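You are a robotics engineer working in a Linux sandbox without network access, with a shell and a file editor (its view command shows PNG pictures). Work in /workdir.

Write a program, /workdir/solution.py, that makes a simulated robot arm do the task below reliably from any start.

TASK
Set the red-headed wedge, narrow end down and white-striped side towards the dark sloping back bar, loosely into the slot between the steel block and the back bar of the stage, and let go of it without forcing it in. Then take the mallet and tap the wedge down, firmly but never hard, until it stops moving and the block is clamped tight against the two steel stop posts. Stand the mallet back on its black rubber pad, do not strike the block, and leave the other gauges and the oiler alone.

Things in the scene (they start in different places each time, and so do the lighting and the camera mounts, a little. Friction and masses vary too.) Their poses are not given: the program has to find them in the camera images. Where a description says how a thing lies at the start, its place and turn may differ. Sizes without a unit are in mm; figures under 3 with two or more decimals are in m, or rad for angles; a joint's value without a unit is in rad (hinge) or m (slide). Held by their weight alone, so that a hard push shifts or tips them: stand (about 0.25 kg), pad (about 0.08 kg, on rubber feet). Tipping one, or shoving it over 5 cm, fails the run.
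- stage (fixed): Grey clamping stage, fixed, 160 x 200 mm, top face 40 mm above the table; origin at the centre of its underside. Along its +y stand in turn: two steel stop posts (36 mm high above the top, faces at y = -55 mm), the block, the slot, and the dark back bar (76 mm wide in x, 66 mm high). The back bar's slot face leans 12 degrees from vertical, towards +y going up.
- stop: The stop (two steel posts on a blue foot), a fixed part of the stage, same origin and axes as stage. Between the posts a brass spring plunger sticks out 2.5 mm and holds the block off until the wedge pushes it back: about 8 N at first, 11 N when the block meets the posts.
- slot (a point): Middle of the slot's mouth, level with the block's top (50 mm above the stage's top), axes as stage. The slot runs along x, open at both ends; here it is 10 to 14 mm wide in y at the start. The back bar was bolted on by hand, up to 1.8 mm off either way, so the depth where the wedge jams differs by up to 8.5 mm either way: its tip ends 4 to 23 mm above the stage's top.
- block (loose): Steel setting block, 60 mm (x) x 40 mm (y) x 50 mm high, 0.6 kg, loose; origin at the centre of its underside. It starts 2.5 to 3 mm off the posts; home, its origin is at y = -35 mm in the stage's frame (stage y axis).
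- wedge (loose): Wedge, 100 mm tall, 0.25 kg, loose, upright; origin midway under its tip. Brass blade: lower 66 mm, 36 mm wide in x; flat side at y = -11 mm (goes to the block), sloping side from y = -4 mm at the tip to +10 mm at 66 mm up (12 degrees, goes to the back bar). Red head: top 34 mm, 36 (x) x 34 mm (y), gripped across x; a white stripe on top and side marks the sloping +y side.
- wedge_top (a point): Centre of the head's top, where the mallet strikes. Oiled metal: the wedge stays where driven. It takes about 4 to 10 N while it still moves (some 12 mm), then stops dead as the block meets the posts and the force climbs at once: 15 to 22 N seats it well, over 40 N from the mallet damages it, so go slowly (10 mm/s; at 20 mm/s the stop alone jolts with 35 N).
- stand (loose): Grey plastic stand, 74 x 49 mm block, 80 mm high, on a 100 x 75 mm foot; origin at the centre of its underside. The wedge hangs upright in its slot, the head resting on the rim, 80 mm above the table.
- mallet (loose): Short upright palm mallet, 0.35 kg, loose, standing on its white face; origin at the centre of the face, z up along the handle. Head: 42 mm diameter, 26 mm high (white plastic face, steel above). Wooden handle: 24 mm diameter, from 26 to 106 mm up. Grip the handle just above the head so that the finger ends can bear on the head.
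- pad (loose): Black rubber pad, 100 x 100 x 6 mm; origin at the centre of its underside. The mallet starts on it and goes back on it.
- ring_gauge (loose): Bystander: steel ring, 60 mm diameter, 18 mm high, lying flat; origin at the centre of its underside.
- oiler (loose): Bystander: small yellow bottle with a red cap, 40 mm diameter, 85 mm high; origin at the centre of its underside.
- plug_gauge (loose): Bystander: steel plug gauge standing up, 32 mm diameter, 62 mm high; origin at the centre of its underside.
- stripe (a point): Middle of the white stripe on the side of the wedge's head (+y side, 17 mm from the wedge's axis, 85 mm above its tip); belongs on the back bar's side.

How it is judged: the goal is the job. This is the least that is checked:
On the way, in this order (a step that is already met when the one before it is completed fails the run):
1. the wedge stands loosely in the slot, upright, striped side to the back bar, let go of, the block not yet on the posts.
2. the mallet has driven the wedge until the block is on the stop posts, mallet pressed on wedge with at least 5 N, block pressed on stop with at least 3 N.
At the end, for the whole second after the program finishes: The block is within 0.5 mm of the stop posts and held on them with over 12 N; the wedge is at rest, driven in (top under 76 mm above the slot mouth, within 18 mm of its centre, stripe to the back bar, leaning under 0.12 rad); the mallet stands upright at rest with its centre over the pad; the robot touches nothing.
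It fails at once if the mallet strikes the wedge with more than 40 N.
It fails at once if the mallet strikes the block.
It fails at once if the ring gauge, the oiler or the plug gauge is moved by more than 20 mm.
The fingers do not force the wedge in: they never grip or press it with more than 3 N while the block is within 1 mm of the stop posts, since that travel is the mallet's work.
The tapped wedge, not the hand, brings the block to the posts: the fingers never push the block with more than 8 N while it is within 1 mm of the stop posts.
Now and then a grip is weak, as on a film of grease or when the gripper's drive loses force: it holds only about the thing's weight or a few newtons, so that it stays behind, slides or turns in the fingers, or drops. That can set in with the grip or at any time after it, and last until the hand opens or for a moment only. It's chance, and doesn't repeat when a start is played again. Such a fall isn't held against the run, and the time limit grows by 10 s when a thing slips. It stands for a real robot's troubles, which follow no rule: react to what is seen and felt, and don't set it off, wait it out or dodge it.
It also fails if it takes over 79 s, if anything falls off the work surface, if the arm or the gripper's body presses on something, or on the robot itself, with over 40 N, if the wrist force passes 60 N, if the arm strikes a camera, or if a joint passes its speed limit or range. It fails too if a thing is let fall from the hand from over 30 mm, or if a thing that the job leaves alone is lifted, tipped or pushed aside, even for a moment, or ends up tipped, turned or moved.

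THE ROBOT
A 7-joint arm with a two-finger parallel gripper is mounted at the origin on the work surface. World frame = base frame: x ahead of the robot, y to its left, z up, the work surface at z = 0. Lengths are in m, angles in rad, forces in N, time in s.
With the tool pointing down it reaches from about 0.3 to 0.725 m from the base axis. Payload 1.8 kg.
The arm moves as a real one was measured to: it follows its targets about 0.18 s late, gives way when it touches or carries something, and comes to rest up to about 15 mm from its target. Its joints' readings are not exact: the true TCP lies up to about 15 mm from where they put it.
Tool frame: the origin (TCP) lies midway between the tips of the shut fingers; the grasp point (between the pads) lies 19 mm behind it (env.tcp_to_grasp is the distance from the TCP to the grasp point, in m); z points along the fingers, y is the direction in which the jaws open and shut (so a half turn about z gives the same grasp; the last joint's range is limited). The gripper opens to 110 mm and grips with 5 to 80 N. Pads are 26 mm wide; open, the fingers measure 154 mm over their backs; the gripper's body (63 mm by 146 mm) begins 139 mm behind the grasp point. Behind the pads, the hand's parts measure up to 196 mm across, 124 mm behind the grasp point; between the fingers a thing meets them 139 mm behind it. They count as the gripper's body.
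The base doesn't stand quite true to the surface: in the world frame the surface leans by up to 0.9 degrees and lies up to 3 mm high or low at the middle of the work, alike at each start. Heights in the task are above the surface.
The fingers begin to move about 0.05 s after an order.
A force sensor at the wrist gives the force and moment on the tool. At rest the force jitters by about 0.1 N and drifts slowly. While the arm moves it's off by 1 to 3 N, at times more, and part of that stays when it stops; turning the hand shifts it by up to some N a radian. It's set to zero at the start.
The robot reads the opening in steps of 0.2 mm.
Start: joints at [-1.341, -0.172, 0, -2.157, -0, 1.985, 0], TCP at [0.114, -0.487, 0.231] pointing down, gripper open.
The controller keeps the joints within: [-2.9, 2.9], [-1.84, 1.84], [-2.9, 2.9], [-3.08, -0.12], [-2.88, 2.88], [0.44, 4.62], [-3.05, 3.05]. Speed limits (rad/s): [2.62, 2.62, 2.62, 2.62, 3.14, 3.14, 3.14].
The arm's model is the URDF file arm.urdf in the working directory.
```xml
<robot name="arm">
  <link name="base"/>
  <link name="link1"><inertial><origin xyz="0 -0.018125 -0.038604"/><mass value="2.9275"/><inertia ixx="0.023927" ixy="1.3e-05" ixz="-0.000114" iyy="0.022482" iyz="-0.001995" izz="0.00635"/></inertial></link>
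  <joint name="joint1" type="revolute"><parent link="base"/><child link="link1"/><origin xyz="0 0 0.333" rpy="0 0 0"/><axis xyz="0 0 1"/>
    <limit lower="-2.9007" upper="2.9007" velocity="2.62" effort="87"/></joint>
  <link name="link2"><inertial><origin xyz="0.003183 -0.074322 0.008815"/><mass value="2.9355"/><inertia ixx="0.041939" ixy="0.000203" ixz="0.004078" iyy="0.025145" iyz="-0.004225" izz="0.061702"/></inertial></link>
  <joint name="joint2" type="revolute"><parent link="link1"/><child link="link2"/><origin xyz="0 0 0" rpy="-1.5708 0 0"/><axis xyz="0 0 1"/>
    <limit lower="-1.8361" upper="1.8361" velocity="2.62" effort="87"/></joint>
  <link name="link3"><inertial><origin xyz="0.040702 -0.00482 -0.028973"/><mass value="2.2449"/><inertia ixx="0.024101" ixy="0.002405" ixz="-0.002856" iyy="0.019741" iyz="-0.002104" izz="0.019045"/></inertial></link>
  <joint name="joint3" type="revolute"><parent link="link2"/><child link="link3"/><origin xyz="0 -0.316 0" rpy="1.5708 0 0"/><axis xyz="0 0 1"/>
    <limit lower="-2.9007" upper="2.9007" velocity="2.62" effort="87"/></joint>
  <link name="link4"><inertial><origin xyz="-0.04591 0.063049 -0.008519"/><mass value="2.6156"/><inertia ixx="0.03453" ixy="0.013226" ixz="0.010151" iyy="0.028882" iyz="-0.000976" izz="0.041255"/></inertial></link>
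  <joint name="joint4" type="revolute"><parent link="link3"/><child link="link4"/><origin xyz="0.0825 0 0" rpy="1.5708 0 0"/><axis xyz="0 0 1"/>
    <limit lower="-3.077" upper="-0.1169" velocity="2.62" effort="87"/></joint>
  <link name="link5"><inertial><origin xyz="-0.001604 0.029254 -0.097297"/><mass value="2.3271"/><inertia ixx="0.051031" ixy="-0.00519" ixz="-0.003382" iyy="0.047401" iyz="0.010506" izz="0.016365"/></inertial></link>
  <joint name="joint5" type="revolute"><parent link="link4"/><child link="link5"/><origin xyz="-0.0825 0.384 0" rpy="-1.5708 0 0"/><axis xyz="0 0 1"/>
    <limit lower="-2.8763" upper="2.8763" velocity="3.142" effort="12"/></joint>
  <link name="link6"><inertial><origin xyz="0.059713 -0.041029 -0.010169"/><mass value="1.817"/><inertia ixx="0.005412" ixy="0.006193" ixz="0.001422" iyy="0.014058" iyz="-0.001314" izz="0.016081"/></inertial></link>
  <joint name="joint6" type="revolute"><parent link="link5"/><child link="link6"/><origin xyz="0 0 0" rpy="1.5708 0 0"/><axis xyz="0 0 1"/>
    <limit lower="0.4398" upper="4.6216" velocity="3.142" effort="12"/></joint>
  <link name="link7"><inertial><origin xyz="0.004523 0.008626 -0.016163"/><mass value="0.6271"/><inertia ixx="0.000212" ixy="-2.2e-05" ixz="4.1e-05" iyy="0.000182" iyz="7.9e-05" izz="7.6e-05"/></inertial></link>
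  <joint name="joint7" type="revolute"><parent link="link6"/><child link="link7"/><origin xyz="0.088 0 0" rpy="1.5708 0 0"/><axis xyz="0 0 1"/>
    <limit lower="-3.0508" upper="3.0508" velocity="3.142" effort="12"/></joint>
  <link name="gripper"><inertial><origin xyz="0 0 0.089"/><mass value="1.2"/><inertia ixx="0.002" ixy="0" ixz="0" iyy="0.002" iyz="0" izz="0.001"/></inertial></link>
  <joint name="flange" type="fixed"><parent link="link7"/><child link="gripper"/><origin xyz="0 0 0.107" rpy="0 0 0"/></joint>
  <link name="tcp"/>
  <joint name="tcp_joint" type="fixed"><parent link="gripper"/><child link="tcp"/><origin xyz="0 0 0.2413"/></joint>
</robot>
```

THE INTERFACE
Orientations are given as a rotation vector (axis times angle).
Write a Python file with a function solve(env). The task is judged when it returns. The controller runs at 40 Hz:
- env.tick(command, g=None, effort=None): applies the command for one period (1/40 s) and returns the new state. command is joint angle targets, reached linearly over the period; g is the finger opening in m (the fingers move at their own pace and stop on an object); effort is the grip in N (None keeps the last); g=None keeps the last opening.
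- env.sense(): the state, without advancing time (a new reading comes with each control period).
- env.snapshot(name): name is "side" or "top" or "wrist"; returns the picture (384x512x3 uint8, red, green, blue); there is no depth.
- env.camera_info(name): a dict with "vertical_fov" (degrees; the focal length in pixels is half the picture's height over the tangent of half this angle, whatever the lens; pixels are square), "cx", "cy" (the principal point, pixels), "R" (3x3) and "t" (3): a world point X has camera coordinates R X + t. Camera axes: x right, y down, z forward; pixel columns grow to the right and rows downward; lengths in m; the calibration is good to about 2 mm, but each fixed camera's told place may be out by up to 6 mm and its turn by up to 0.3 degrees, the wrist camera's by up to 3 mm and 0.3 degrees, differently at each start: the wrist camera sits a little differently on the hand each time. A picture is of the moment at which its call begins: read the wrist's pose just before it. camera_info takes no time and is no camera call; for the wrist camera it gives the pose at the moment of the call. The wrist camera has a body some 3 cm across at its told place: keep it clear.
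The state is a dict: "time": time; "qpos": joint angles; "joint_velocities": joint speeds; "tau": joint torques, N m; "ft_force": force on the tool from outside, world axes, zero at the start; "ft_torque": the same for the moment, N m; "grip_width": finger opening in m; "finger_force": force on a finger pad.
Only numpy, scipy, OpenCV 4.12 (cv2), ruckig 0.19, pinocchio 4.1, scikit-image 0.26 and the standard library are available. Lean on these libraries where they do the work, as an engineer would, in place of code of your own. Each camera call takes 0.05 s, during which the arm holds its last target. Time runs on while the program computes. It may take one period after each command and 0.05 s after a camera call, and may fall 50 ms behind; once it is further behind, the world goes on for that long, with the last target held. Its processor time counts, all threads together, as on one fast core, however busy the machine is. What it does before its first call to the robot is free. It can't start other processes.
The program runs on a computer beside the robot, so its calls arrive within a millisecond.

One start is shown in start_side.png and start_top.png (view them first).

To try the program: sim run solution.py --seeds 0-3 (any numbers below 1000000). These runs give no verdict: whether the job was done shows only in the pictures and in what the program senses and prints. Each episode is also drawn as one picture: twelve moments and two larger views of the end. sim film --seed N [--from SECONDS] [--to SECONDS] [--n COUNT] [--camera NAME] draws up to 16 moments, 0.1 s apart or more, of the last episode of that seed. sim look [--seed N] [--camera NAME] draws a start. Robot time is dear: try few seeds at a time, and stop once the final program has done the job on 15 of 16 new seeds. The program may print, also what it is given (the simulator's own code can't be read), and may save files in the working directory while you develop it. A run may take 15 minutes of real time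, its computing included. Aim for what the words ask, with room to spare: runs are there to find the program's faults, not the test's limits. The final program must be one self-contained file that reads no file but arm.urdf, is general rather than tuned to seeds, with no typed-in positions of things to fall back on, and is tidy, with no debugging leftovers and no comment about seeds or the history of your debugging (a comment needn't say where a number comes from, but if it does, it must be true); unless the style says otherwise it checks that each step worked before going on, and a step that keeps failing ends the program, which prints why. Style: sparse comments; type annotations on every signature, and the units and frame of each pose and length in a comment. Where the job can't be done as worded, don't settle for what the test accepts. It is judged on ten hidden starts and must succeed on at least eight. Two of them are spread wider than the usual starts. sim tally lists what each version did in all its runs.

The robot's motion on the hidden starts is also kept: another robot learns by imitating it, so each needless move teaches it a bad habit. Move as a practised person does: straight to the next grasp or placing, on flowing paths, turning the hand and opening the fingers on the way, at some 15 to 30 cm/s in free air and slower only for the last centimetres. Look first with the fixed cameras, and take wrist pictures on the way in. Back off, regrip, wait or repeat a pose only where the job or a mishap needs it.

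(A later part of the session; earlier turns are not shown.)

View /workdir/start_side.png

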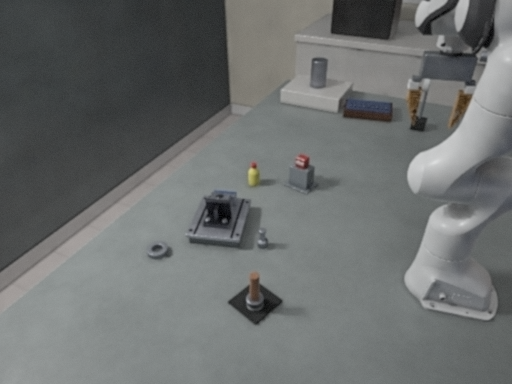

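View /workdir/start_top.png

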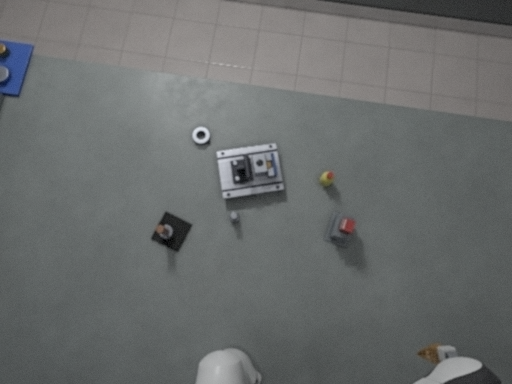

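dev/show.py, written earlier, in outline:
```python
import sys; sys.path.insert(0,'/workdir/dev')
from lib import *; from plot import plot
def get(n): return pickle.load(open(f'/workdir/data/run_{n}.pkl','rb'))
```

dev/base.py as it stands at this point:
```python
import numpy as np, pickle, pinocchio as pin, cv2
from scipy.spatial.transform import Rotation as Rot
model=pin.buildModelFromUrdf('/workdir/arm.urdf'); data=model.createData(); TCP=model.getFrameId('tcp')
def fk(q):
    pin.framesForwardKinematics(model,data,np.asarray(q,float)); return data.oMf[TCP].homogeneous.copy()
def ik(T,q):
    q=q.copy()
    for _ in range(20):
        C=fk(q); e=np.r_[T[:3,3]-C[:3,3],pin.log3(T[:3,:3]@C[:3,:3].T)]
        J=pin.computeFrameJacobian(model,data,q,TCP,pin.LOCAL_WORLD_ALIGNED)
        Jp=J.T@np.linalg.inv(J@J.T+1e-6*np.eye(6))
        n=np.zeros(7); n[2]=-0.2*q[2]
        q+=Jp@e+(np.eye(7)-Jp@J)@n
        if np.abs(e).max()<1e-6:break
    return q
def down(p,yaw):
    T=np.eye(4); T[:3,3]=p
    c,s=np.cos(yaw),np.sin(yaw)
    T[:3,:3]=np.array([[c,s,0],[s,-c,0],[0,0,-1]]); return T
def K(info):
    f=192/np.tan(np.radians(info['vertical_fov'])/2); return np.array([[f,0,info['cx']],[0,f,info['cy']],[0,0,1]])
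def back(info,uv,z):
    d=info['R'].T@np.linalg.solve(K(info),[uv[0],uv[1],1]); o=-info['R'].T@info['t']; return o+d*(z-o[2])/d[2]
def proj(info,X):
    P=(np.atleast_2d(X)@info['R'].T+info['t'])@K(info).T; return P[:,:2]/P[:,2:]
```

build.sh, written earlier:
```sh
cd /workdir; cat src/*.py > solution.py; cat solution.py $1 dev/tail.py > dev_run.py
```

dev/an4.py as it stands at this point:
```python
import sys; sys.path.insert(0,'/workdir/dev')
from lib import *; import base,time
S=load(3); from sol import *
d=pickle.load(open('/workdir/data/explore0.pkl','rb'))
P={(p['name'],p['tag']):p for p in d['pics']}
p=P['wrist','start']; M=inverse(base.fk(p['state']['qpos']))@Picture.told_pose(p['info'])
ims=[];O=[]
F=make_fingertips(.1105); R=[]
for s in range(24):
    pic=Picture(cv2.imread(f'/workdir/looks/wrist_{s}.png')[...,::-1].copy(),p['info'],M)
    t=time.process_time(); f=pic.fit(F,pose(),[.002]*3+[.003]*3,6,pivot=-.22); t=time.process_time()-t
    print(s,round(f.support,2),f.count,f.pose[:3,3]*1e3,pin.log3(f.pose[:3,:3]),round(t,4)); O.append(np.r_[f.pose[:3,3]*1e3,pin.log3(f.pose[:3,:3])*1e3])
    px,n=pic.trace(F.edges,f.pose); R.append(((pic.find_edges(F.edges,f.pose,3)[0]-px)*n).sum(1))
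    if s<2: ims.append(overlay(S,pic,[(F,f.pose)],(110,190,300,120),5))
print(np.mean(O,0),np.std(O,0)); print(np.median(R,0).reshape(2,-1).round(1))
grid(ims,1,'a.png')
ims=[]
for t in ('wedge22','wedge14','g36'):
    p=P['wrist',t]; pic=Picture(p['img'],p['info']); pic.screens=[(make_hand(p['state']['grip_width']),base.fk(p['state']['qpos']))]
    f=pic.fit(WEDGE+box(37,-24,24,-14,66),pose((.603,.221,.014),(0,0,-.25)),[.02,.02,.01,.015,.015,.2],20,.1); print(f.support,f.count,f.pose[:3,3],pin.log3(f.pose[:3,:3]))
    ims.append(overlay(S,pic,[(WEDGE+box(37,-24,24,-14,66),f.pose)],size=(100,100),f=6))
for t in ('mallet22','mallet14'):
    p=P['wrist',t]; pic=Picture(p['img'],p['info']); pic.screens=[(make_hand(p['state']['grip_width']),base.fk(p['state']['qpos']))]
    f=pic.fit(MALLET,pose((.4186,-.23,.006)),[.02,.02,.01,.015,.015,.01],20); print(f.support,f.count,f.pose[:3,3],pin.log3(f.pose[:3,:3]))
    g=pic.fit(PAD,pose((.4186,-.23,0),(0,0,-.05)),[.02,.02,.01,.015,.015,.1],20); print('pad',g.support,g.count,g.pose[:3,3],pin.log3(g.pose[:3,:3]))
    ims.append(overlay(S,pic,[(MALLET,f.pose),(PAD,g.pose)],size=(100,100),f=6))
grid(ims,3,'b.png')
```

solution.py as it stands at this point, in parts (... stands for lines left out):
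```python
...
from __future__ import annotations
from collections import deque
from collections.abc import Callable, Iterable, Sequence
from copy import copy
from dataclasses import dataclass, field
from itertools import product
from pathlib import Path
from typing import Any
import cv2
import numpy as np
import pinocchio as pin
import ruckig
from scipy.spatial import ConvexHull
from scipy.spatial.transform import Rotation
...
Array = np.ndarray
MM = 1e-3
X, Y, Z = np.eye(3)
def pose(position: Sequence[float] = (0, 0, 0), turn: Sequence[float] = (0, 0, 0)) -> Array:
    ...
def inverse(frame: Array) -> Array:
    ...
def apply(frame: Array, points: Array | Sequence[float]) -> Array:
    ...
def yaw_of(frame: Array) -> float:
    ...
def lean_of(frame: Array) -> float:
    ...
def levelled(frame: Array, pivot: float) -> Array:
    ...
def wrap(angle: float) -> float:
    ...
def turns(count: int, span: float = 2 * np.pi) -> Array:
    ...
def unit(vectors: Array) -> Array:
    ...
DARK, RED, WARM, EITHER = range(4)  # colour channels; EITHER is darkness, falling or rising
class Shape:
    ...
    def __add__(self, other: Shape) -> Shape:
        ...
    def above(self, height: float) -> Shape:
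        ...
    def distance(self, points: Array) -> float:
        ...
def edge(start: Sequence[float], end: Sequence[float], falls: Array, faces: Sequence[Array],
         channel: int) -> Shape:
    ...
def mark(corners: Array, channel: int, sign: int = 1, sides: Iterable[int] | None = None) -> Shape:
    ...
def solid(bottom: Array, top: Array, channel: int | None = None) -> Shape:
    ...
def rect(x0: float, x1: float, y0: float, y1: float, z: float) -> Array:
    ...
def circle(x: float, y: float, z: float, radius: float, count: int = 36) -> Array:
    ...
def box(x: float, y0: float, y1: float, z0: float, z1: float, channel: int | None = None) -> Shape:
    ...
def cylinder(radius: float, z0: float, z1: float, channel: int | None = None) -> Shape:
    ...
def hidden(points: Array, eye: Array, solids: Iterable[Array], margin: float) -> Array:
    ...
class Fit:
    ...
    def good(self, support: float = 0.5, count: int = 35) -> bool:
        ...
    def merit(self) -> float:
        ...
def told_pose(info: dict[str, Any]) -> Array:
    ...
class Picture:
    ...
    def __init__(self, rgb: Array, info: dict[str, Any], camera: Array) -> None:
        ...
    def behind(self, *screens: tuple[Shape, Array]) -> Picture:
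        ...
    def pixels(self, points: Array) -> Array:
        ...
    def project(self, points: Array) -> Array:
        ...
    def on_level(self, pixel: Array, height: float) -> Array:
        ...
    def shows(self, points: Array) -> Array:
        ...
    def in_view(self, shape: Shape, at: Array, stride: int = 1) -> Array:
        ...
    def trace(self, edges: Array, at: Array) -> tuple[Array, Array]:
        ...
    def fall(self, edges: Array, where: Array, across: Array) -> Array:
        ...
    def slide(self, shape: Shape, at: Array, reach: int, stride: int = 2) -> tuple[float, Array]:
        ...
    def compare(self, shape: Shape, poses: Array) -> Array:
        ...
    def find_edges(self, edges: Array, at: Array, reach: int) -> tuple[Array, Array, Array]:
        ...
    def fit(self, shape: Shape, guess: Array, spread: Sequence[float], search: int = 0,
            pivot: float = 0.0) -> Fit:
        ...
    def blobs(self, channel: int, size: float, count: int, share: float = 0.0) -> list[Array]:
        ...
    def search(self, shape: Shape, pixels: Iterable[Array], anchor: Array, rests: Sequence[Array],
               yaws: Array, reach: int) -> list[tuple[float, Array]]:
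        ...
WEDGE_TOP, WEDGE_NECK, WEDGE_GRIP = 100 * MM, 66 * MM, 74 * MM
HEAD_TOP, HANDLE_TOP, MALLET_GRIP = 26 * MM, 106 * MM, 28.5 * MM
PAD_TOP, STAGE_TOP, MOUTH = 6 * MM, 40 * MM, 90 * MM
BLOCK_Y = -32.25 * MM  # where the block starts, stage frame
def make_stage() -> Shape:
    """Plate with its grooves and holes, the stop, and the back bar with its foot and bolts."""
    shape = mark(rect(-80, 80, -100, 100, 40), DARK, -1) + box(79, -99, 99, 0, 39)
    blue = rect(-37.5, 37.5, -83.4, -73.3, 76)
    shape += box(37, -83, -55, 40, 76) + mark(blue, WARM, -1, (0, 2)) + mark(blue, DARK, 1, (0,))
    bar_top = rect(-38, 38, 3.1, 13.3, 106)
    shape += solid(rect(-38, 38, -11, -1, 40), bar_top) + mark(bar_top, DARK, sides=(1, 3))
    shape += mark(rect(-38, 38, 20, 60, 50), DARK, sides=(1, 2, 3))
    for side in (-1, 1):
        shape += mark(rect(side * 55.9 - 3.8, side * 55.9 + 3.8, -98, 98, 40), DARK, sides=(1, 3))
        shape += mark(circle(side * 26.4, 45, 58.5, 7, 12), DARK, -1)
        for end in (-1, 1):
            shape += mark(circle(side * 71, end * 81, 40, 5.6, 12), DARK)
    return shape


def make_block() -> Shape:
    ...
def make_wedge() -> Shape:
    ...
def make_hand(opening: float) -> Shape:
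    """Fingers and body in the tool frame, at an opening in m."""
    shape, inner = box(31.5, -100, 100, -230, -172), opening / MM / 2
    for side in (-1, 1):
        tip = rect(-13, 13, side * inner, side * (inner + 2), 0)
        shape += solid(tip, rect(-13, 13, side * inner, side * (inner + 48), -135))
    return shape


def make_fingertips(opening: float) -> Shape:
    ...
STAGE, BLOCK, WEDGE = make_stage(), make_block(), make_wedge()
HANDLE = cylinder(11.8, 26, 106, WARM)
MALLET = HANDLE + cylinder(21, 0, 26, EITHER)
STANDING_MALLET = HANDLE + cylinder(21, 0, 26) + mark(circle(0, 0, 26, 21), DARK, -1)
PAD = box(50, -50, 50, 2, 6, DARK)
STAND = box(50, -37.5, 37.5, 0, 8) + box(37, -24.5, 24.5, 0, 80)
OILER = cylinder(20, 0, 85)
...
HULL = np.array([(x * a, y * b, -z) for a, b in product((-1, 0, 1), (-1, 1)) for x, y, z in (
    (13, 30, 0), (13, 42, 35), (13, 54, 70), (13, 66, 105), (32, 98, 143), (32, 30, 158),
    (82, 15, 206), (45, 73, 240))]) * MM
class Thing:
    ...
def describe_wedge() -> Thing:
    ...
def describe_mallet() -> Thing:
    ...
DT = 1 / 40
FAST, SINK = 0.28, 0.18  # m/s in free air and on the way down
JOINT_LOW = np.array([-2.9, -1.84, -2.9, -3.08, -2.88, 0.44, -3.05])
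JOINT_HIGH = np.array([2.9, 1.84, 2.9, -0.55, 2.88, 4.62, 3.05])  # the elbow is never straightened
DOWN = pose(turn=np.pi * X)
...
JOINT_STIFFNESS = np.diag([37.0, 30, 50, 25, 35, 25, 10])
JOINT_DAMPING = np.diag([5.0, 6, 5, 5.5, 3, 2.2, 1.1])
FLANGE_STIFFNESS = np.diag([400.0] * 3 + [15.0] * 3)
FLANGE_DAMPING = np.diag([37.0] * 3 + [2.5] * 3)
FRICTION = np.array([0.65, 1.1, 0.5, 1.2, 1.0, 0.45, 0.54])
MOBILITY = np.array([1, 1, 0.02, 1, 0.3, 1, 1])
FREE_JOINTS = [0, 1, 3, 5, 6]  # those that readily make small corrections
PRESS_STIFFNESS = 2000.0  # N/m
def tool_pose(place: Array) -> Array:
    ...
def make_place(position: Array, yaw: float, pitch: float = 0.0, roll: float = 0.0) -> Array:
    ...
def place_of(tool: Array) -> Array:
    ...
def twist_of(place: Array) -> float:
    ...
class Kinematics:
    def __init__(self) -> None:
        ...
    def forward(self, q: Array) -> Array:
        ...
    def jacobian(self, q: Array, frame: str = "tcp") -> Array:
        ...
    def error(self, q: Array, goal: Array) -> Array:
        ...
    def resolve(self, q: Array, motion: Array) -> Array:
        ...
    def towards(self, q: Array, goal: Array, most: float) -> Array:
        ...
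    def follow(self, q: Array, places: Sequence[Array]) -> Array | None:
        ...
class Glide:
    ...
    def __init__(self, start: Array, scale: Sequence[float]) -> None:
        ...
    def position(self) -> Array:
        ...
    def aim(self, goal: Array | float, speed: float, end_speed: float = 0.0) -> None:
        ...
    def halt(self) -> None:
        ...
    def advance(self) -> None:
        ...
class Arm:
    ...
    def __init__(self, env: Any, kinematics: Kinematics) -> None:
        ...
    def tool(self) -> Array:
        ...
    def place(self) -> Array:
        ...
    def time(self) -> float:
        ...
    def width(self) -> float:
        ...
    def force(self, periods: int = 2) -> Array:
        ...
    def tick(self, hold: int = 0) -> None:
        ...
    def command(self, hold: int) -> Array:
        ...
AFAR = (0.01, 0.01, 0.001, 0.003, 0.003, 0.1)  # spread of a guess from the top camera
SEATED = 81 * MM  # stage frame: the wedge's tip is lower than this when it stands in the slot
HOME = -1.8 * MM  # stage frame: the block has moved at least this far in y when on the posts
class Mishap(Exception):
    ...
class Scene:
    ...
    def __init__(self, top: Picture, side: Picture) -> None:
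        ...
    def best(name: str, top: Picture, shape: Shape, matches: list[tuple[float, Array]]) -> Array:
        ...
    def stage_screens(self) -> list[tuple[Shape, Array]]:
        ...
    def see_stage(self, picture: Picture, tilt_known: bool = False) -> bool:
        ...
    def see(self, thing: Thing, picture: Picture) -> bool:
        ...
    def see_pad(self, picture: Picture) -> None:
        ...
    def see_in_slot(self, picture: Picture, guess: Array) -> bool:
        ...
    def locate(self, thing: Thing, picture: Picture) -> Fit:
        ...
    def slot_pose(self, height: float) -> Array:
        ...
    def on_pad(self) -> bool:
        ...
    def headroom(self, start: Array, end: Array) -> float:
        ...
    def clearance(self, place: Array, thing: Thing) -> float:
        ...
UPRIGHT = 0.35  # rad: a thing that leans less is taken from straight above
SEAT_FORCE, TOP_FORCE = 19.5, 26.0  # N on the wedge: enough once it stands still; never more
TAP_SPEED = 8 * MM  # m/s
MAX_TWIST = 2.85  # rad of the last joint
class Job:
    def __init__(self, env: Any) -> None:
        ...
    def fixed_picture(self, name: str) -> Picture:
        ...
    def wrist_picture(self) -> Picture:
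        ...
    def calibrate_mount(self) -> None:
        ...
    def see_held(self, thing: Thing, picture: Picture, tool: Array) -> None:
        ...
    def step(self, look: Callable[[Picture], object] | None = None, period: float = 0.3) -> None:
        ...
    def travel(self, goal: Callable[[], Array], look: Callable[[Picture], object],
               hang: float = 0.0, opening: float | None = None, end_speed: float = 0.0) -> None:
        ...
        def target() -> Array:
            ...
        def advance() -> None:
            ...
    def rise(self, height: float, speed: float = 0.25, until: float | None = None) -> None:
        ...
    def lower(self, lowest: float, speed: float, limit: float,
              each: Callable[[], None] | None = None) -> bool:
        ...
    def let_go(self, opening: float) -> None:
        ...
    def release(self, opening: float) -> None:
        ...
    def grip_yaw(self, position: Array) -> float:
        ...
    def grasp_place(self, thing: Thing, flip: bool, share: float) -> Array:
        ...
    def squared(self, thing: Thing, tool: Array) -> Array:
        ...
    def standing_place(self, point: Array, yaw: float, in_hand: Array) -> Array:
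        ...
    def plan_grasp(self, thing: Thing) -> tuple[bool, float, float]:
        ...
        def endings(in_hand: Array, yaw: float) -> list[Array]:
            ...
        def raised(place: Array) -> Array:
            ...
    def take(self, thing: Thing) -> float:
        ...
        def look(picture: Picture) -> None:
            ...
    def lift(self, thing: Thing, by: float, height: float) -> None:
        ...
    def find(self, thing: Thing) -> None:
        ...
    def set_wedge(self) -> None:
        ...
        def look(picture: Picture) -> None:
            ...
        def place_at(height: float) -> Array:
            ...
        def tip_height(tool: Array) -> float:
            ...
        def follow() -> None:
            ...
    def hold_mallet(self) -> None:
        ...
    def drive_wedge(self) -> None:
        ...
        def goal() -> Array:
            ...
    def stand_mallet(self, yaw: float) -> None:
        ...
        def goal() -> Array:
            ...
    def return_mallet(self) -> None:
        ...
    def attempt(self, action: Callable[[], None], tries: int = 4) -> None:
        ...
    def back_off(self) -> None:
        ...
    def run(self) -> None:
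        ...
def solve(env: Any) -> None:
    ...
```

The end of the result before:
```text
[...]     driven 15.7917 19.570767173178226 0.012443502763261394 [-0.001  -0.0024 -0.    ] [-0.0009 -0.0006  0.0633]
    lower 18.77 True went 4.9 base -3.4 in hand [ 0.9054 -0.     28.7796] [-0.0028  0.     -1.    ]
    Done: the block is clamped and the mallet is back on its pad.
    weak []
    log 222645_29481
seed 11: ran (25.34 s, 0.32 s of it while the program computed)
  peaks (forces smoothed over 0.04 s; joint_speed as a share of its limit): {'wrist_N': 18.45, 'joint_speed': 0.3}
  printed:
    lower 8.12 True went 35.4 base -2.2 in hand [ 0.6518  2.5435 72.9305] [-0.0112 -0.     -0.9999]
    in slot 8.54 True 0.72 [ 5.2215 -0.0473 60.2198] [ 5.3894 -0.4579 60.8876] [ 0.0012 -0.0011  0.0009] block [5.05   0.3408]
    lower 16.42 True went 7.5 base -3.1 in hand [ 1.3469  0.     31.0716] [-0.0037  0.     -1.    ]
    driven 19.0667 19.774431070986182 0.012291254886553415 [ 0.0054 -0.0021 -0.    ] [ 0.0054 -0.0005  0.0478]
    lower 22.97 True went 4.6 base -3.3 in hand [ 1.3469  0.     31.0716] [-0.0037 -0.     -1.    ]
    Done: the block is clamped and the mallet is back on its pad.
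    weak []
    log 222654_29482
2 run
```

```bash
cd /workdir; python - <<'E'
s=open('src/c_models.py').read()
s=s.replace("""    for side in (-1, 1):
        y = side * opening / MM / 2
        shape += edge((-12, y, 0), (12, y, 0), -side * Y, faces, WARM)
        shape += edge((-12.9, y, -3), (-12.9, y, -80), -X, faces, WARM)
        shape += edge((12.9, y + side * 1.8, -3), (12.9, y + side * 21.3, -52), X, faces, WARM)""","""    for side, channel in product((-1, 1), (WARM, EITHER)):
        y = side * opening / MM / 2
        shape += edge((-12, y, 0), (12, y, 0), -side * Y, faces, channel)
        shape += edge((-12.9, y, -3), (-12.9, y, -80), -X, faces, channel)
        shape += edge((12.9, y + side * 1.8, -3), (12.9, y + side * 21.3, -52), X, faces, channel)""")
open('src/c_models.py','w').write(s)
E
cat > dev/an4.py <<'E'
from show import *; import base
p=pickle.load(open('/workdir/data/explore0.pkl','rb'))['pics'][2]; M=inverse(base.fk(p['state']['qpos']))@told_pose(p['info'])
F=make_fingertips(.1105);O=[]
for s in range(24):
    pic=Picture(cv2.imread(f'/workdir/looks/wrist_{s}.png')[...,::-1].copy(),p['info'],M)
    f=pic.fit(F,pose(),[.002]*3+[.003]*3,6,pivot=-.22); g=pic.fit(Shape(F.edges[F.edges[:,15]==WARM]),pose(),[.002]*3+[.003]*3,6,pivot=-.22); O.append(f.pose[:3,3]*1e3)
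    print(s,round(f.support,2),f.count,(f.pose[:3,3]*1e3).round(1),round(g.support,2),(g.pose[:3,3]*1e3).round(1))
print(np.mean(O,0),np.std(O,0))
E
python dev/an4.py
cat > dev/inject.py <<'E'


class _Slip:
    def __init__(s, e, plan): s.e, s.plan, s.n, s.t0, s.g, s.w = e, plan, 0, None, 1, None
    def __getattr__(s, n): return getattr(s.e, n)
    def fake(s, st):
        if s.mode == 'weak': st = dict(st, finger_force=10.0)
        return st
    mode = None
    def sense(s): return s.fake(s.e.sense())
    def tick(s, c, g=None, effort=None):
        st = s.e.sense(); t = st['time']
        if g == 0 and s.g != 0: s.n += 1; s.t0 = t
        s.g = g; s.mode = None
        for n, delay, ticks, mode in s.plan:
            if g == 0 and n == s.n and 0 <= t - s.t0 - delay < ticks / 40:
                s.mode = mode
                if mode == 'open':
                    if s.w is None: s.w = st['grip_width'] + .007; print('INJECT', t)
                    g = s.w
        if s.mode is None: s.w = None
        return s.fake(s.e.tick(c, g=g, effort=effort))
_plain = solve
def solve(env): _plain(_Slip(env, PLAN))
E
cat > dev/inj.sh <<'E'
# usage: inj.sh seed "plan"
cd /workdir; f=dev/inj_$1.py; (cat solution.py dev/tail.py dev/inject.py; echo "PLAN=$2") > $f; sim run $f --seeds $1 > dev/out_$1.txt 2>&1
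E
sh dev/build.sh
sh dev/inj.sh 1 "[(1,1.3,16,'open')]" & sh dev/inj.sh 3 "[(2,1.4,16,'open')]" & sh dev/inj.sh 4 "[(1,0.3,16,'open'),(3,0.3,30,'weak')]" & sh dev/inj.sh 5 "[(1,1.2,2,'open'),(2,1.3,3,'open')]" & wait; cat dev/out_{1,3,4,5}.txt
```

```text
0 0.0 0 [0. 0. 0.] 0.0 [0. 0. 0.]
1 0.0 0 [0. 0. 0.] 0.0 [0. 0. 0.]
2 0.0 0 [0. 0. 0.] 0.0 [0. 0. 0.]
3 0.0 0 [0. 0. 0.] 0.0 [0. 0. 0.]
4 0.0 0 [0. 0. 0.] 0.0 [0. 0. 0.]
5 0.0 0 [0. 0. 0.] 0.0 [0. 0. 0.]
6 0.0 0 [0. 0. 0.] 0.0 [0. 0. 0.]
7 0.0 0 [0. 0. 0.] 0.0 [0. 0. 0.]
8 0.0 0 [0. 0. 0.] 0.0 [0. 0. 0.]
9 0.0 0 [0. 0. 0.] 0.0 [0. 0. 0.]
10 0.0 0 [0. 0. 0.] 0.0 [0. 0. 0.]
11 0.0 0 [0. 0. 0.] 0.0 [0. 0. 0.]
12 0.0 0 [0. 0. 0.] 0.0 [0. 0. 0.]
13 0.0 0 [0. 0. 0.] 0.0 [0. 0. 0.]
14 0.0 0 [0. 0. 0.] 0.0 [0. 0. 0.]
15 0.0 0 [0. 0. 0.] 0.0 [0. 0. 0.]
16 0.0 0 [0. 0. 0.] 0.0 [0. 0. 0.]
17 0.0 0 [0. 0. 0.] 0.0 [0. 0. 0.]
18 0.0 0 [0. 0. 0.] 0.0 [0. 0. 0.]
19 0.0 0 [0. 0. 0.] 0.0 [0. 0. 0.]
20 0.0 0 [0. 0. 0.] 0.0 [0. 0. 0.]
21 0.0 0 [0. 0. 0.] 0.0 [0. 0. 0.]
22 0.0 0 [0. 0. 0.] 0.0 [0. 0. 0.]
23 0.0 0 [0. 0. 0.] 0.0 [0. 0. 0.]
[0. 0. 0.] [0. 0. 0.]
seed 1: ran (7.37 s, 0.97 s of it while the program computed)
  peaks (forces smoothed over 0.04 s; joint_speed as a share of its limit): {'wrist_N': 4.22, 'joint_speed': 0.26}
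  printed:
    INJECT 4.2667
    4.8 s: the wedge slipped out of the fingers; trying again
    in slot 5.37 False 0.07 [ 0.   -0.85 62.  ] [ 0.8603 -2.6871 50.1045] [-0.0005 -0.0048  0.0018] block [0.723  0.4926]
    5.4 s: the wedge lies where the hand cannot take it and stand it up; trying again
    5.4 s: the wedge lies where the hand cannot take it and stand it up; trying again
    Gave up: the wedge lies where the hand cannot take it and stand it up.
    weak [(4.34, 0)]
    log 222684_2643
seed 1 drawn, picture: /workdir/pics/film_28_1.png
1 run
seed 3: ran (37.84 s, 0.59 s of it while the program computed)
  peaks (forces smoothed over 0.04 s; joint_speed as a share of its limit): {'wrist_N': 18.1, 'joint_speed': 0.39}
  printed:
    lower 7.00 True went 26.0 base -2.5 in hand [-0.0966 -0.0199 74.7005] [-0.0118 -0.0012 -0.9999]
    in slot 7.40 True 0.72 [ 2.6224 -0.4145 69.8063] [ 2.9908 -0.4707 69.178 ] [-0.0009  0.0058 -0.0015] block [2.7103 0.4354]
    INJECT 12.025
    12.5 s: the mallet slipped out of the fingers; trying again
    lower 20.79 True went 6.1 base -3.7 in hand [-37.2121  -0.0148  25.3205] [ 0.7197 -0.     -0.6943]
    lower 28.59 True went 5.5 base -3.7 in hand [ 0.2766 -0.     29.0147] [-0.0023 -0.     -1.    ]
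    driven 31.3917 19.63494691574509 0.012502733331855698 [ 0.0026 -0.0022  0.    ] [ 0.003  -0.0005  0.0581]
    lower 35.47 True went 6.1 base -3.4 in hand [ 0.2766 -0.     29.0147] [-0.0023  0.     -1.    ]
    Done: the block is clamped and the mallet is back on its pad.
    weak [(12.1, 0)]
    log 222716_2641
seed 3 drawn, picture: /workdir/pics/film_27_3.png
1 run
seed 4: ran (27.72 s, 0.33 s of it while the program computed)
  peaks (forces smoothed over 0.04 s; joint_speed as a share of its limit): {'wrist_N': 17.9, 'joint_speed': 0.31}
  printed:
    INJECT 3.325
    4.4 s: the wedge slipped out of the fingers; trying again
    lower 9.93 True went 26.4 base -2.0 in hand [-1.3209  0.2777 75.5408] [-0.0062  0.0011 -1.    ]
    in slot 10.32 True 0.86 [ 4.1799 -0.6203 70.0182] [ 4.1215 -0.9778 70.2531] [ 0.0027  0.0055 -0.0011] block [4.2518 0.0274]
    lower 15.25 False went 44.3 base -3.4 in hand [ 1.3841  0.     31.2277] [-0.0034 -0.     -1.    ]
    15.5 s: the grip on the mallet was too weak; trying again
    lower 19.60 True went 7.5 base -3.3 in hand [ 0.3231 -0.     29.8246] [-0.0029 -0.     -1.    ]
    driven 22.3 19.72349654867783 0.01231365891599534 [ 0.0044 -0.0026 -0.    ] [ 0.0041 -0.001   0.0568]
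    lower 25.35 True went 4.3 base -3.4 in hand [ 0.3231 -0.     29.8246] [-0.0029 -0.     -1.    ]
    Done: the block is clamped and the mallet is back on its pad.
    weak [(3.4, 0), (12.78, 10), (12.82, 10)]
    log 222710_2642
seed 4 drawn, picture: /workdir/pics/film_30_4.png
1 run
seed 5: ran (32.41 s, 0.93 s of it while the program computed)
  peaks (forces smoothed over 0.04 s; joint_speed as a share of its limit): {'wrist_N': 18.14, 'joint_speed': 0.43}
  printed:
    6.2 s: the wedge slipped out of the fingers; trying again
    INJECT 8.675
    8.9 s: the wedge slipped out of the fingers; trying again
    in slot 9.50 False 0.08 [ 0.   -0.85 62.  ] [-0.5123 -0.969  61.7018] [-0.      0.0007 -0.0037] block [-5.4626  0.8159]
    lower 17.53 True went 22.7 base -2.5 in hand [-57.0214   0.2621  54.5871] [ 0.6881  0.     -0.7256]
    in slot 17.93 True 0.96 [-6.0057 -0.6972 72.6112] [-4.4211  0.4786 68.7942] [ 0.0064 -0.0021 -0.002 ] block [-5.988   0.1533]
    lower 24.06 True went 3.9 base -3.4 in hand [ 0.7745 -0.     29.0546] [-0.0025  0.     -1.    ]
    driven 26.7083 19.752643894715185 0.012428867565738133 [-0.0057 -0.0022  0.    ] [-0.0044  0.0005  0.059 ]
    lower 30.03 True went 4.5 base -3.2 in hand [ 0.7745  0.     29.0546] [-0.0025  0.     -1.    ]
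    Done: the block is clamped and the mallet is back on its pad.
    weak [(5.05, 14), (7.75, 20), (8.75, 0)]
    log 222717_2648
seed 5 drawn, picture: /workdir/pics/film_29_5.png
1 run
```

```bash
cd /workdir; sed -i 's/p\[.info.\],M)/p["info"],DOWN@M)/; s/,pose(),\[.002\]/,DOWN,[.002]/g' dev/an4.py; python dev/an4.py; cat > dev/an11.py <<'E'
from show import *
ims=[]
for n,t in zip(sys.argv[1::2],map(float,sys.argv[2::2])):
    L=get(n); F=[f for f in L['fits'] if abs(f['t']-t)<.05 and f['args'][0][0]==.008]; F.sort(key=lambda f:-f['support']**2*f['count'])
    for f in F[:4]:
        print(n,round(f['support'],2),f['count'],f['pose'][:3,3]*1e3,f['pose'][:3,2],f['pose'][2,:3])
        ims.append(overlay(S,mkpic(f),[(Shape(f['edges'],f['solids']),f['pose'])],size=(120,120),f=4))
grid(ims,4,'b.png')
E
python - <<'E'
import sys; sys.path.insert(0,'/workdir/dev')
from show import *
print(sorted({round(f['t'],2) for f in get('222716_2641')['fits'] if f['args'][0][0]==.008}))
E
python dev/an11.py 222684_2643 5.37 222717_2648 9.5 222716_2641 13.1
```

View /workdir/pics/b.png

View /workdir/pics/film_28_1.png

View /workdir/pics/film_29_5.png

```text
0 0.86 173 [-1.1 -1.9  0.5] 0.84 [-1.  -1.7  0.4]
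1 0.71 143 [-0.6  0.9  0.6] 0.64 [-0.7  0.7  0.2]
2 0.77 153 [-1.5 -1.6  0.1] 0.75 [-1.3 -1.3  0.3]
3 0.8 159 [ 0.6 -1.   0.9] 0.81 [ 0.6 -0.9  0.5]
4 0.66 131 [ 1.6 -1.  -1.6] 0.49 [ 1.6 -1.4 -0.7]
5 0.86 173 [ 2.8 -1.8 -0.7] 0.81 [ 2.8 -1.6 -0.6]
6 0.75 150 [ 0.4 -2.   2.1] 0.64 [ 0.3 -2.1  1. ]
7 0.74 149 [ 0.1 -0.3  0.6] 0.79 [ 0.4 -0.3  0.5]
8 0.78 156 [-0. -0.  1.] 0.82 [ 0.  -0.1 -0.1]
9 0.76 151 [ 0.7 -2.5  0.6] 0.72 [ 1.  -2.2  0.2]
10 0.86 173 [-0.7  1.  -0.7] 0.78 [-0.7  0.9 -0.6]
11 0.59 118 [-1.4 -2.1 -0.5] 0.3 [-1.1 -2.3 -0.3]
12 0.83 166 [ 1.5 -0.6  1.9] 0.77 [ 1.7 -0.9  0.8]
13 0.68 136 [ 0.6 -2.8  1.3] 0.45 [ 0.7 -2.5  0.7]
14 0.56 111 [-0.6 -1.6  0.6] 0.68 [-0.1 -1.5  0.4]
15 0.73 147 [0.6 1.9 1.5] 0.79 [0.8 1.6 0.5]
16 0.76 152 [-1.1 -0.6  1.5] 0.66 [-0.7 -0.5  0.4]
17 0.85 171 [ 2.3 -0.7  1.9] 0.74 [ 2.1 -0.4  0.3]
18 0.73 147 [-1.2 -1.5  1.7] 0.77 [-1.2 -1.6  1. ]
19 0.81 162 [0.  0.5 0. ] 0.85 [0.5 0.6 0.1]
20 0.68 135 [ 0.6 -1.1  1.3] 0.48 [ 0.7 -1.1  0.4]
21 0.7 141 [ 1.4 -1.3  0.7] 0.77 [ 1.7 -1.3  0.8]
22 0.78 156 [-0.4 -1.4 -0.7] 0.77 [-0.  -1.4 -0.5]
23 0.7 140 [-0.2 -1.4  1.9] 0.79 [-0.2 -1.4  1.3]
[ 0.1826 -0.9646  0.6941] [1.1188 1.1313 0.9796]
[13.1]
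222684_2643 0.9 113 [ 531.9563 -208.9026   -8.7464] [0.4683 0.8604 0.2011] [-0.052  -0.9782  0.2011]
222684_2643 0.84 106 [ 531.8055 -209.2559   -9.1367] [0.4667 0.8639 0.1893] [-0.0474 -0.9808  0.1893]
222684_2643 0.68 104 [ 531.6086 -211.1661    5.3674] [0.4795 0.8707 0.1092] [0.0671 0.9918 0.1092]
222684_2643 0.66 100 [ 532.3337 -211.3838    8.1734] [0.4737 0.8735 0.1122] [0.0874 0.9898 0.1122]
222717_2648 0.7 107 [532.7067 200.2243   6.839 ] [-0.3667 -0.9284  0.0594] [-0.0631  0.9962  0.0594]
222717_2648 0.68 104 [532.6497 200.0313   7.4112] [-0.3632 -0.9295  0.0645] [-0.0604  0.9961  0.0645]
222717_2648 0.68 104 [532.5721 199.4816   8.9946] [-0.3564 -0.9316  0.071 ] [-0.0668  0.9952  0.071 ]
222717_2648 0.68 86 [536.3776 201.1564  13.0198] [-0.41   -0.9112 -0.04  ] [ 0.1135 -0.9927 -0.04  ]
222716_2641 0.86 113 [475.197  244.1159  17.6156] [ 0.3442 -0.9348 -0.0879] [ 0.0013  0.9961 -0.0879]
222716_2641 0.86 113 [475.1982 244.4954  16.4806] [ 0.3426 -0.9364 -0.0753] [ 0.0015  0.9972 -0.0753]
222716_2641 0.79 103 [475.1038 243.8652  17.9525] [ 0.3464 -0.9342 -0.0858] [ 0.0485  0.9951 -0.0858]
222716_2641 0.78 103 [475.2883 243.72    18.0886] [ 0.3434 -0.936  -0.0769] [ 0.0707  0.9945 -0.0769]
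```

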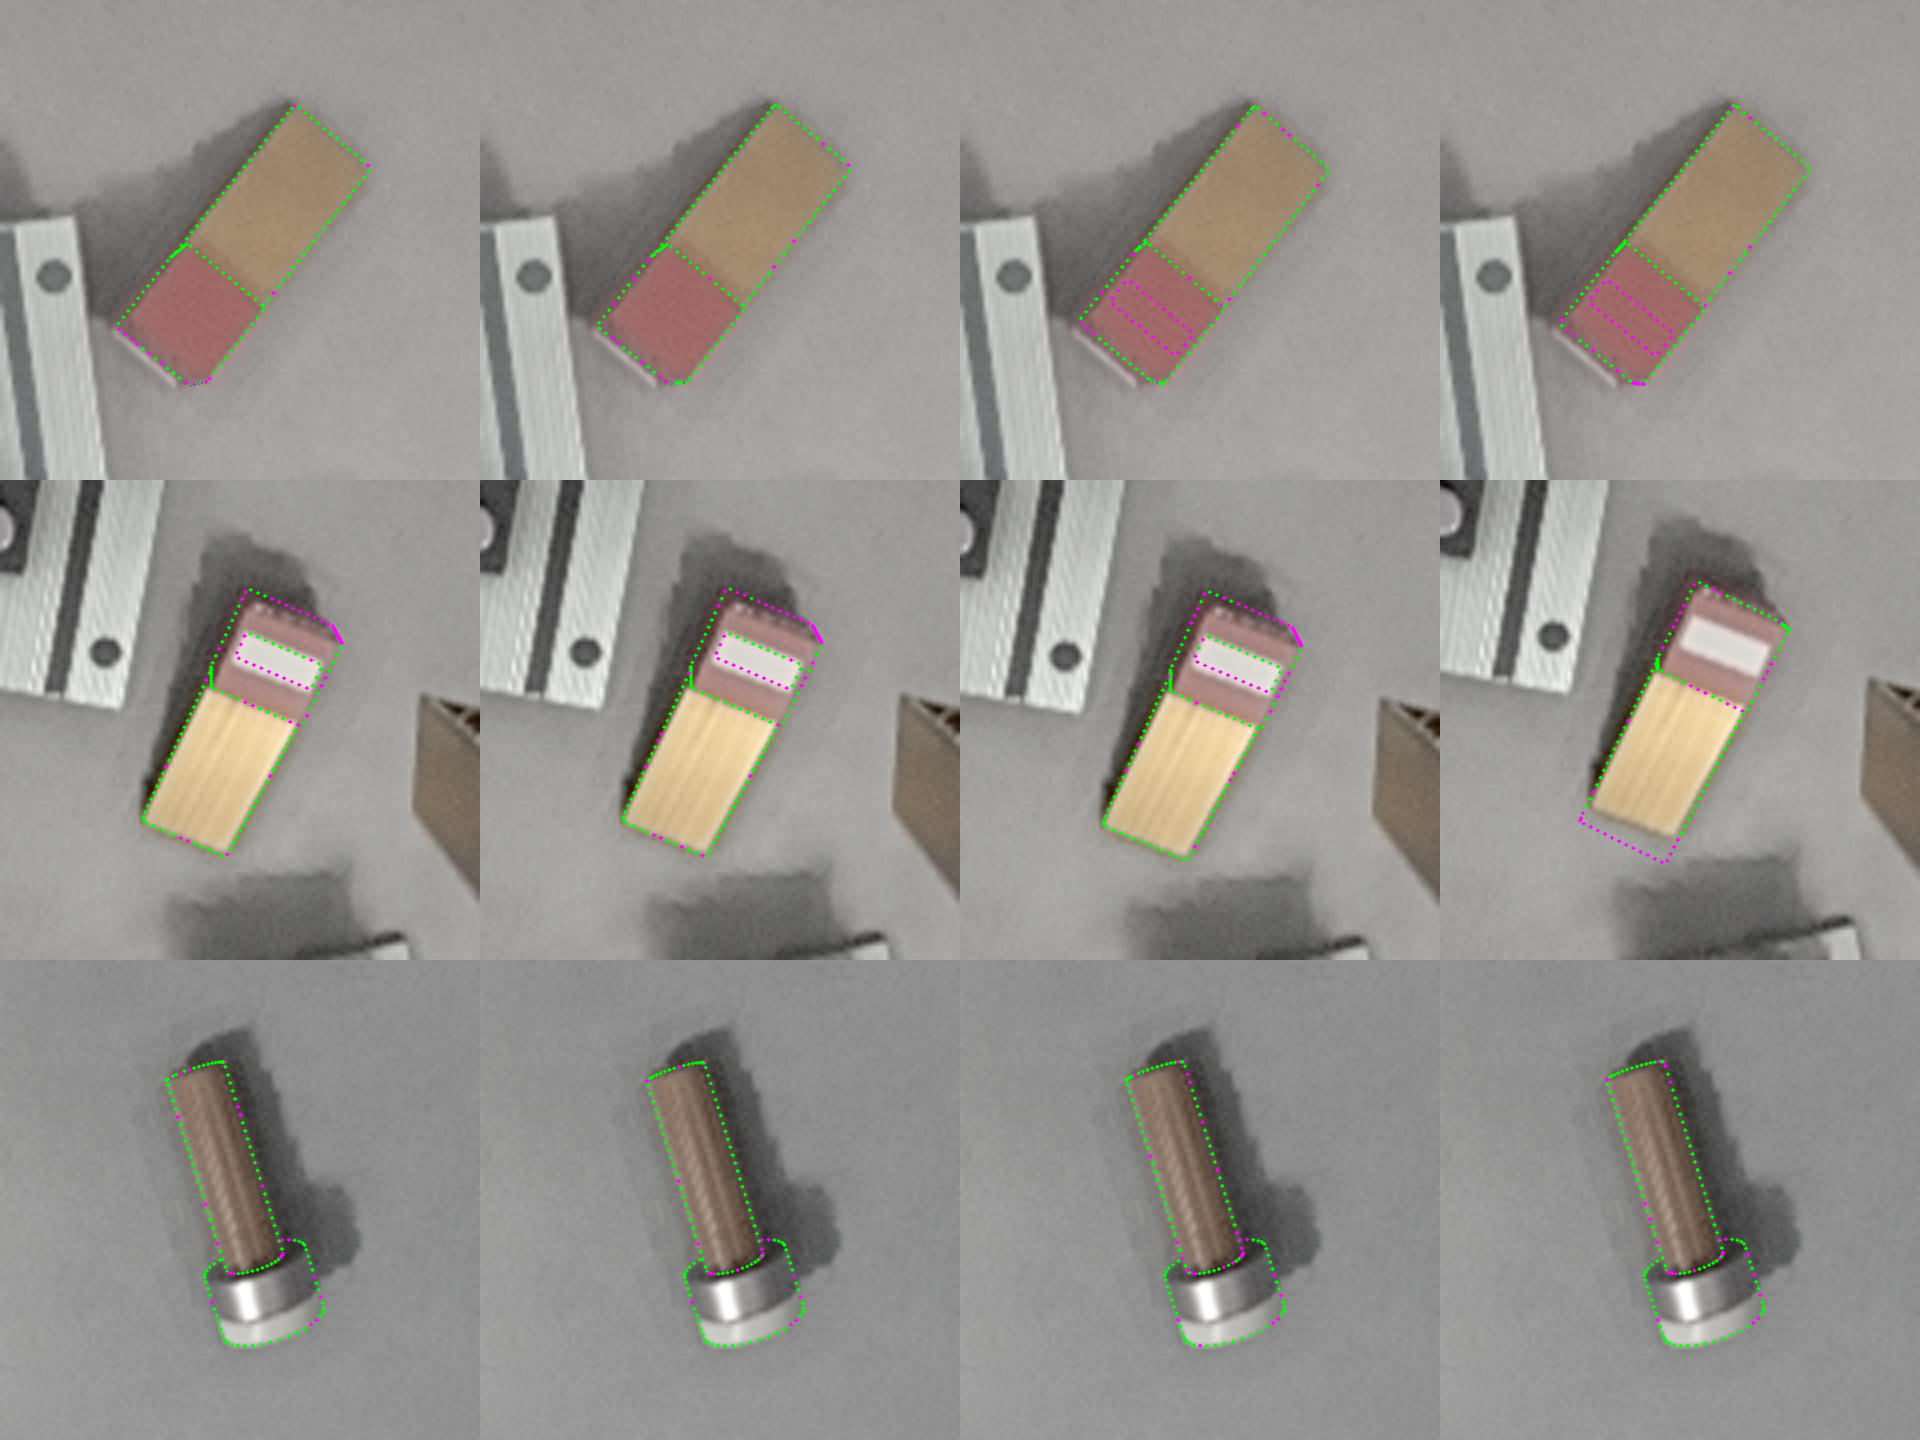

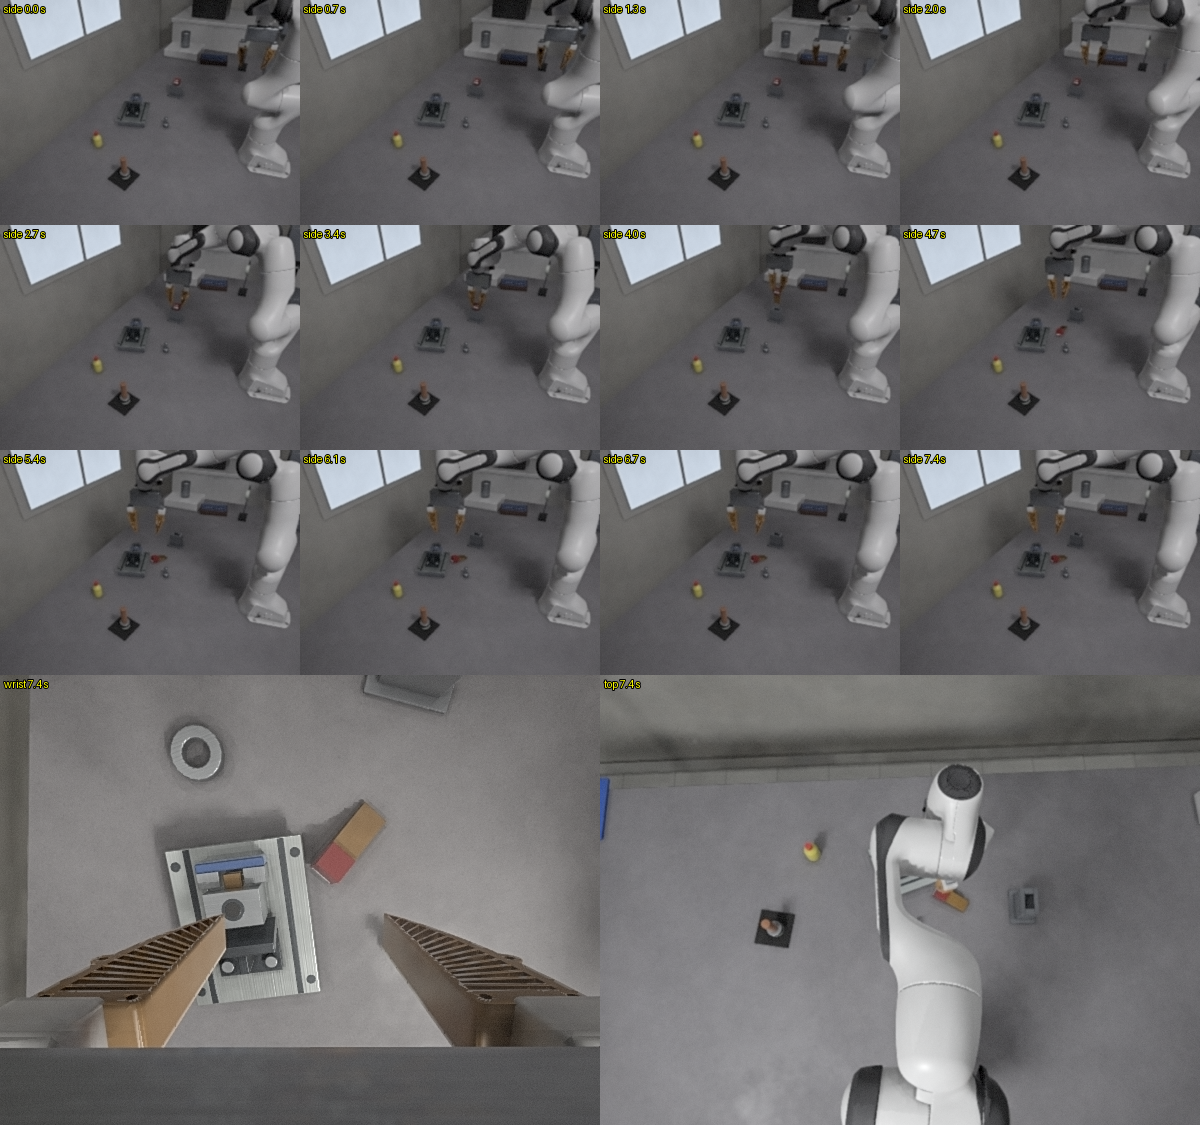

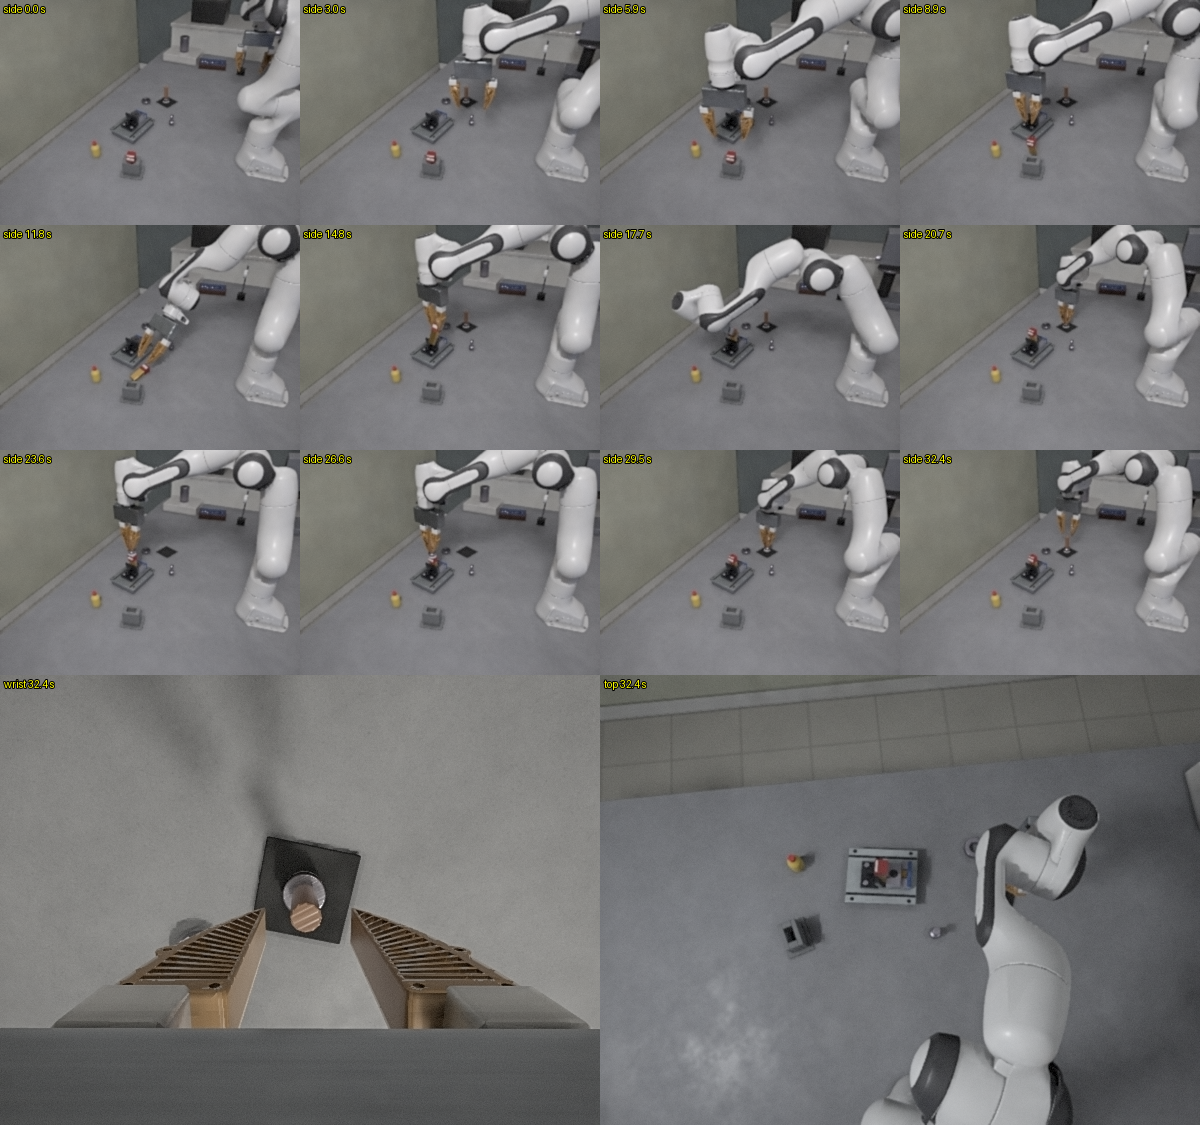

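```bash
cd /workdir; cat > dev/replay.py <<'E'
from show import *
class Fake:
    def __init__(s,L): s.L=L; s.st=L['pics'][0][2]; s.pic={n:(i,im) for n,i,_,im in L['pics'][:3]}
    def sense(s): return s.st
    def camera_info(s,n): return s.pic[n][0]
    def snapshot(s,n): return s.pic[n][1]
def job_at(L,t):
    env=Fake(L); j=Job(env); st=[x for x in L['ticks'] if x[1]['time']<=t][-1][1]; env.st=st; j.arm=Arm(env,j.arm.kin); return j
if __name__=='__main__':
    L=get('222684_2643'); j=job_at(L,5.38); w=j.scene.wedge
    w.pose=max([f for f in L['fits'] if f['args'][0][0]==.008],key=lambda f:f['support']**2*f['count'])['pose']
    for flip,share in product((False,True),(0,.2,.33,.5,.67)):
        g=j.grasp_place(w,flip,share); e=place_of(j.scene.stage@j.scene.slot_pose(.06)@inverse(j.squared(w,tool_pose(g))))
        r=lambda p:np.r_[p[:2],.23,p[3:]]
        q=j.arm.kin.follow(j.arm.path[-1],[j.arm.place,r(g),g])
        print(flip,share,g,e,round(j.scene.clearance(g,w),4),round(j.scene.clearance(e,w),4),q is not None,q is not None and j.arm.kin.follow(q,[g,r(g),r(e),e]) is not None)
E
python dev/replay.py
```

```text
False 0 [ 0.5675 -0.1435 -0.006   1.0723 -0.      0.    ] [ 0.6481 -0.0194  0.1326  1.8817  1.3685  0.0062] 0.0041 0.0148 True False
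False 0.2 [ 0.5675 -0.1435 -0.0025  1.0723 -0.2737  0.    ] [ 0.6492 -0.0227  0.1333  1.8854  1.0949  0.0027] -0.0021 0.0166 True False
False 0.33 [ 0.5675 -0.1435 -0.0003  1.0723 -0.4516  0.    ] [ 0.6498 -0.0247  0.1337  1.8861  0.917   0.002 ] -0.0055 0.0183 True False
False 0.5 [ 0.5675 -0.1435  0.0023  1.0723 -0.6842  0.    ] [ 0.6506 -0.0271  0.1342  1.8868  0.6844  0.0016] -0.0091 0.0209 True False
False 0.67 [ 0.5675 -0.1435  0.0044  1.0723 -0.9168  0.    ] [ 0.6513 -0.029   0.1346  1.8872  0.4517  0.0014] -0.0119 0.0239 False False
True 0 [ 0.5675 -0.1435 -0.006  -2.0692  0.      0.    ] [ 0.6481 -0.0194  0.1326 -1.2599 -1.3685 -0.0062] 0.0041 0.0148 True False
True 0.2 [ 0.5675 -0.1435 -0.0025 -2.0692  0.2737  0.    ] [ 0.6492 -0.0227  0.1333 -1.2562 -1.0949 -0.0027] -0.0021 0.0166 True False
True 0.33 [ 0.5675 -0.1435 -0.0003 -2.0692  0.4516  0.    ] [ 0.6498 -0.0247  0.1337 -1.2554 -0.917  -0.002 ] -0.0055 0.0183 True False
True 0.5 [ 0.5675 -0.1435  0.0023 -2.0692  0.6842  0.    ] [ 0.6506 -0.0271  0.1342 -1.2548 -0.6844 -0.0016] -0.0091 0.0209 True False
True 0.67 [ 0.5675 -0.1435  0.0044 -2.0692  0.9168  0.    ] [ 0.6513 -0.029   0.1346 -1.2544 -0.4517 -0.0014] -0.0119 0.0239 True True
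```

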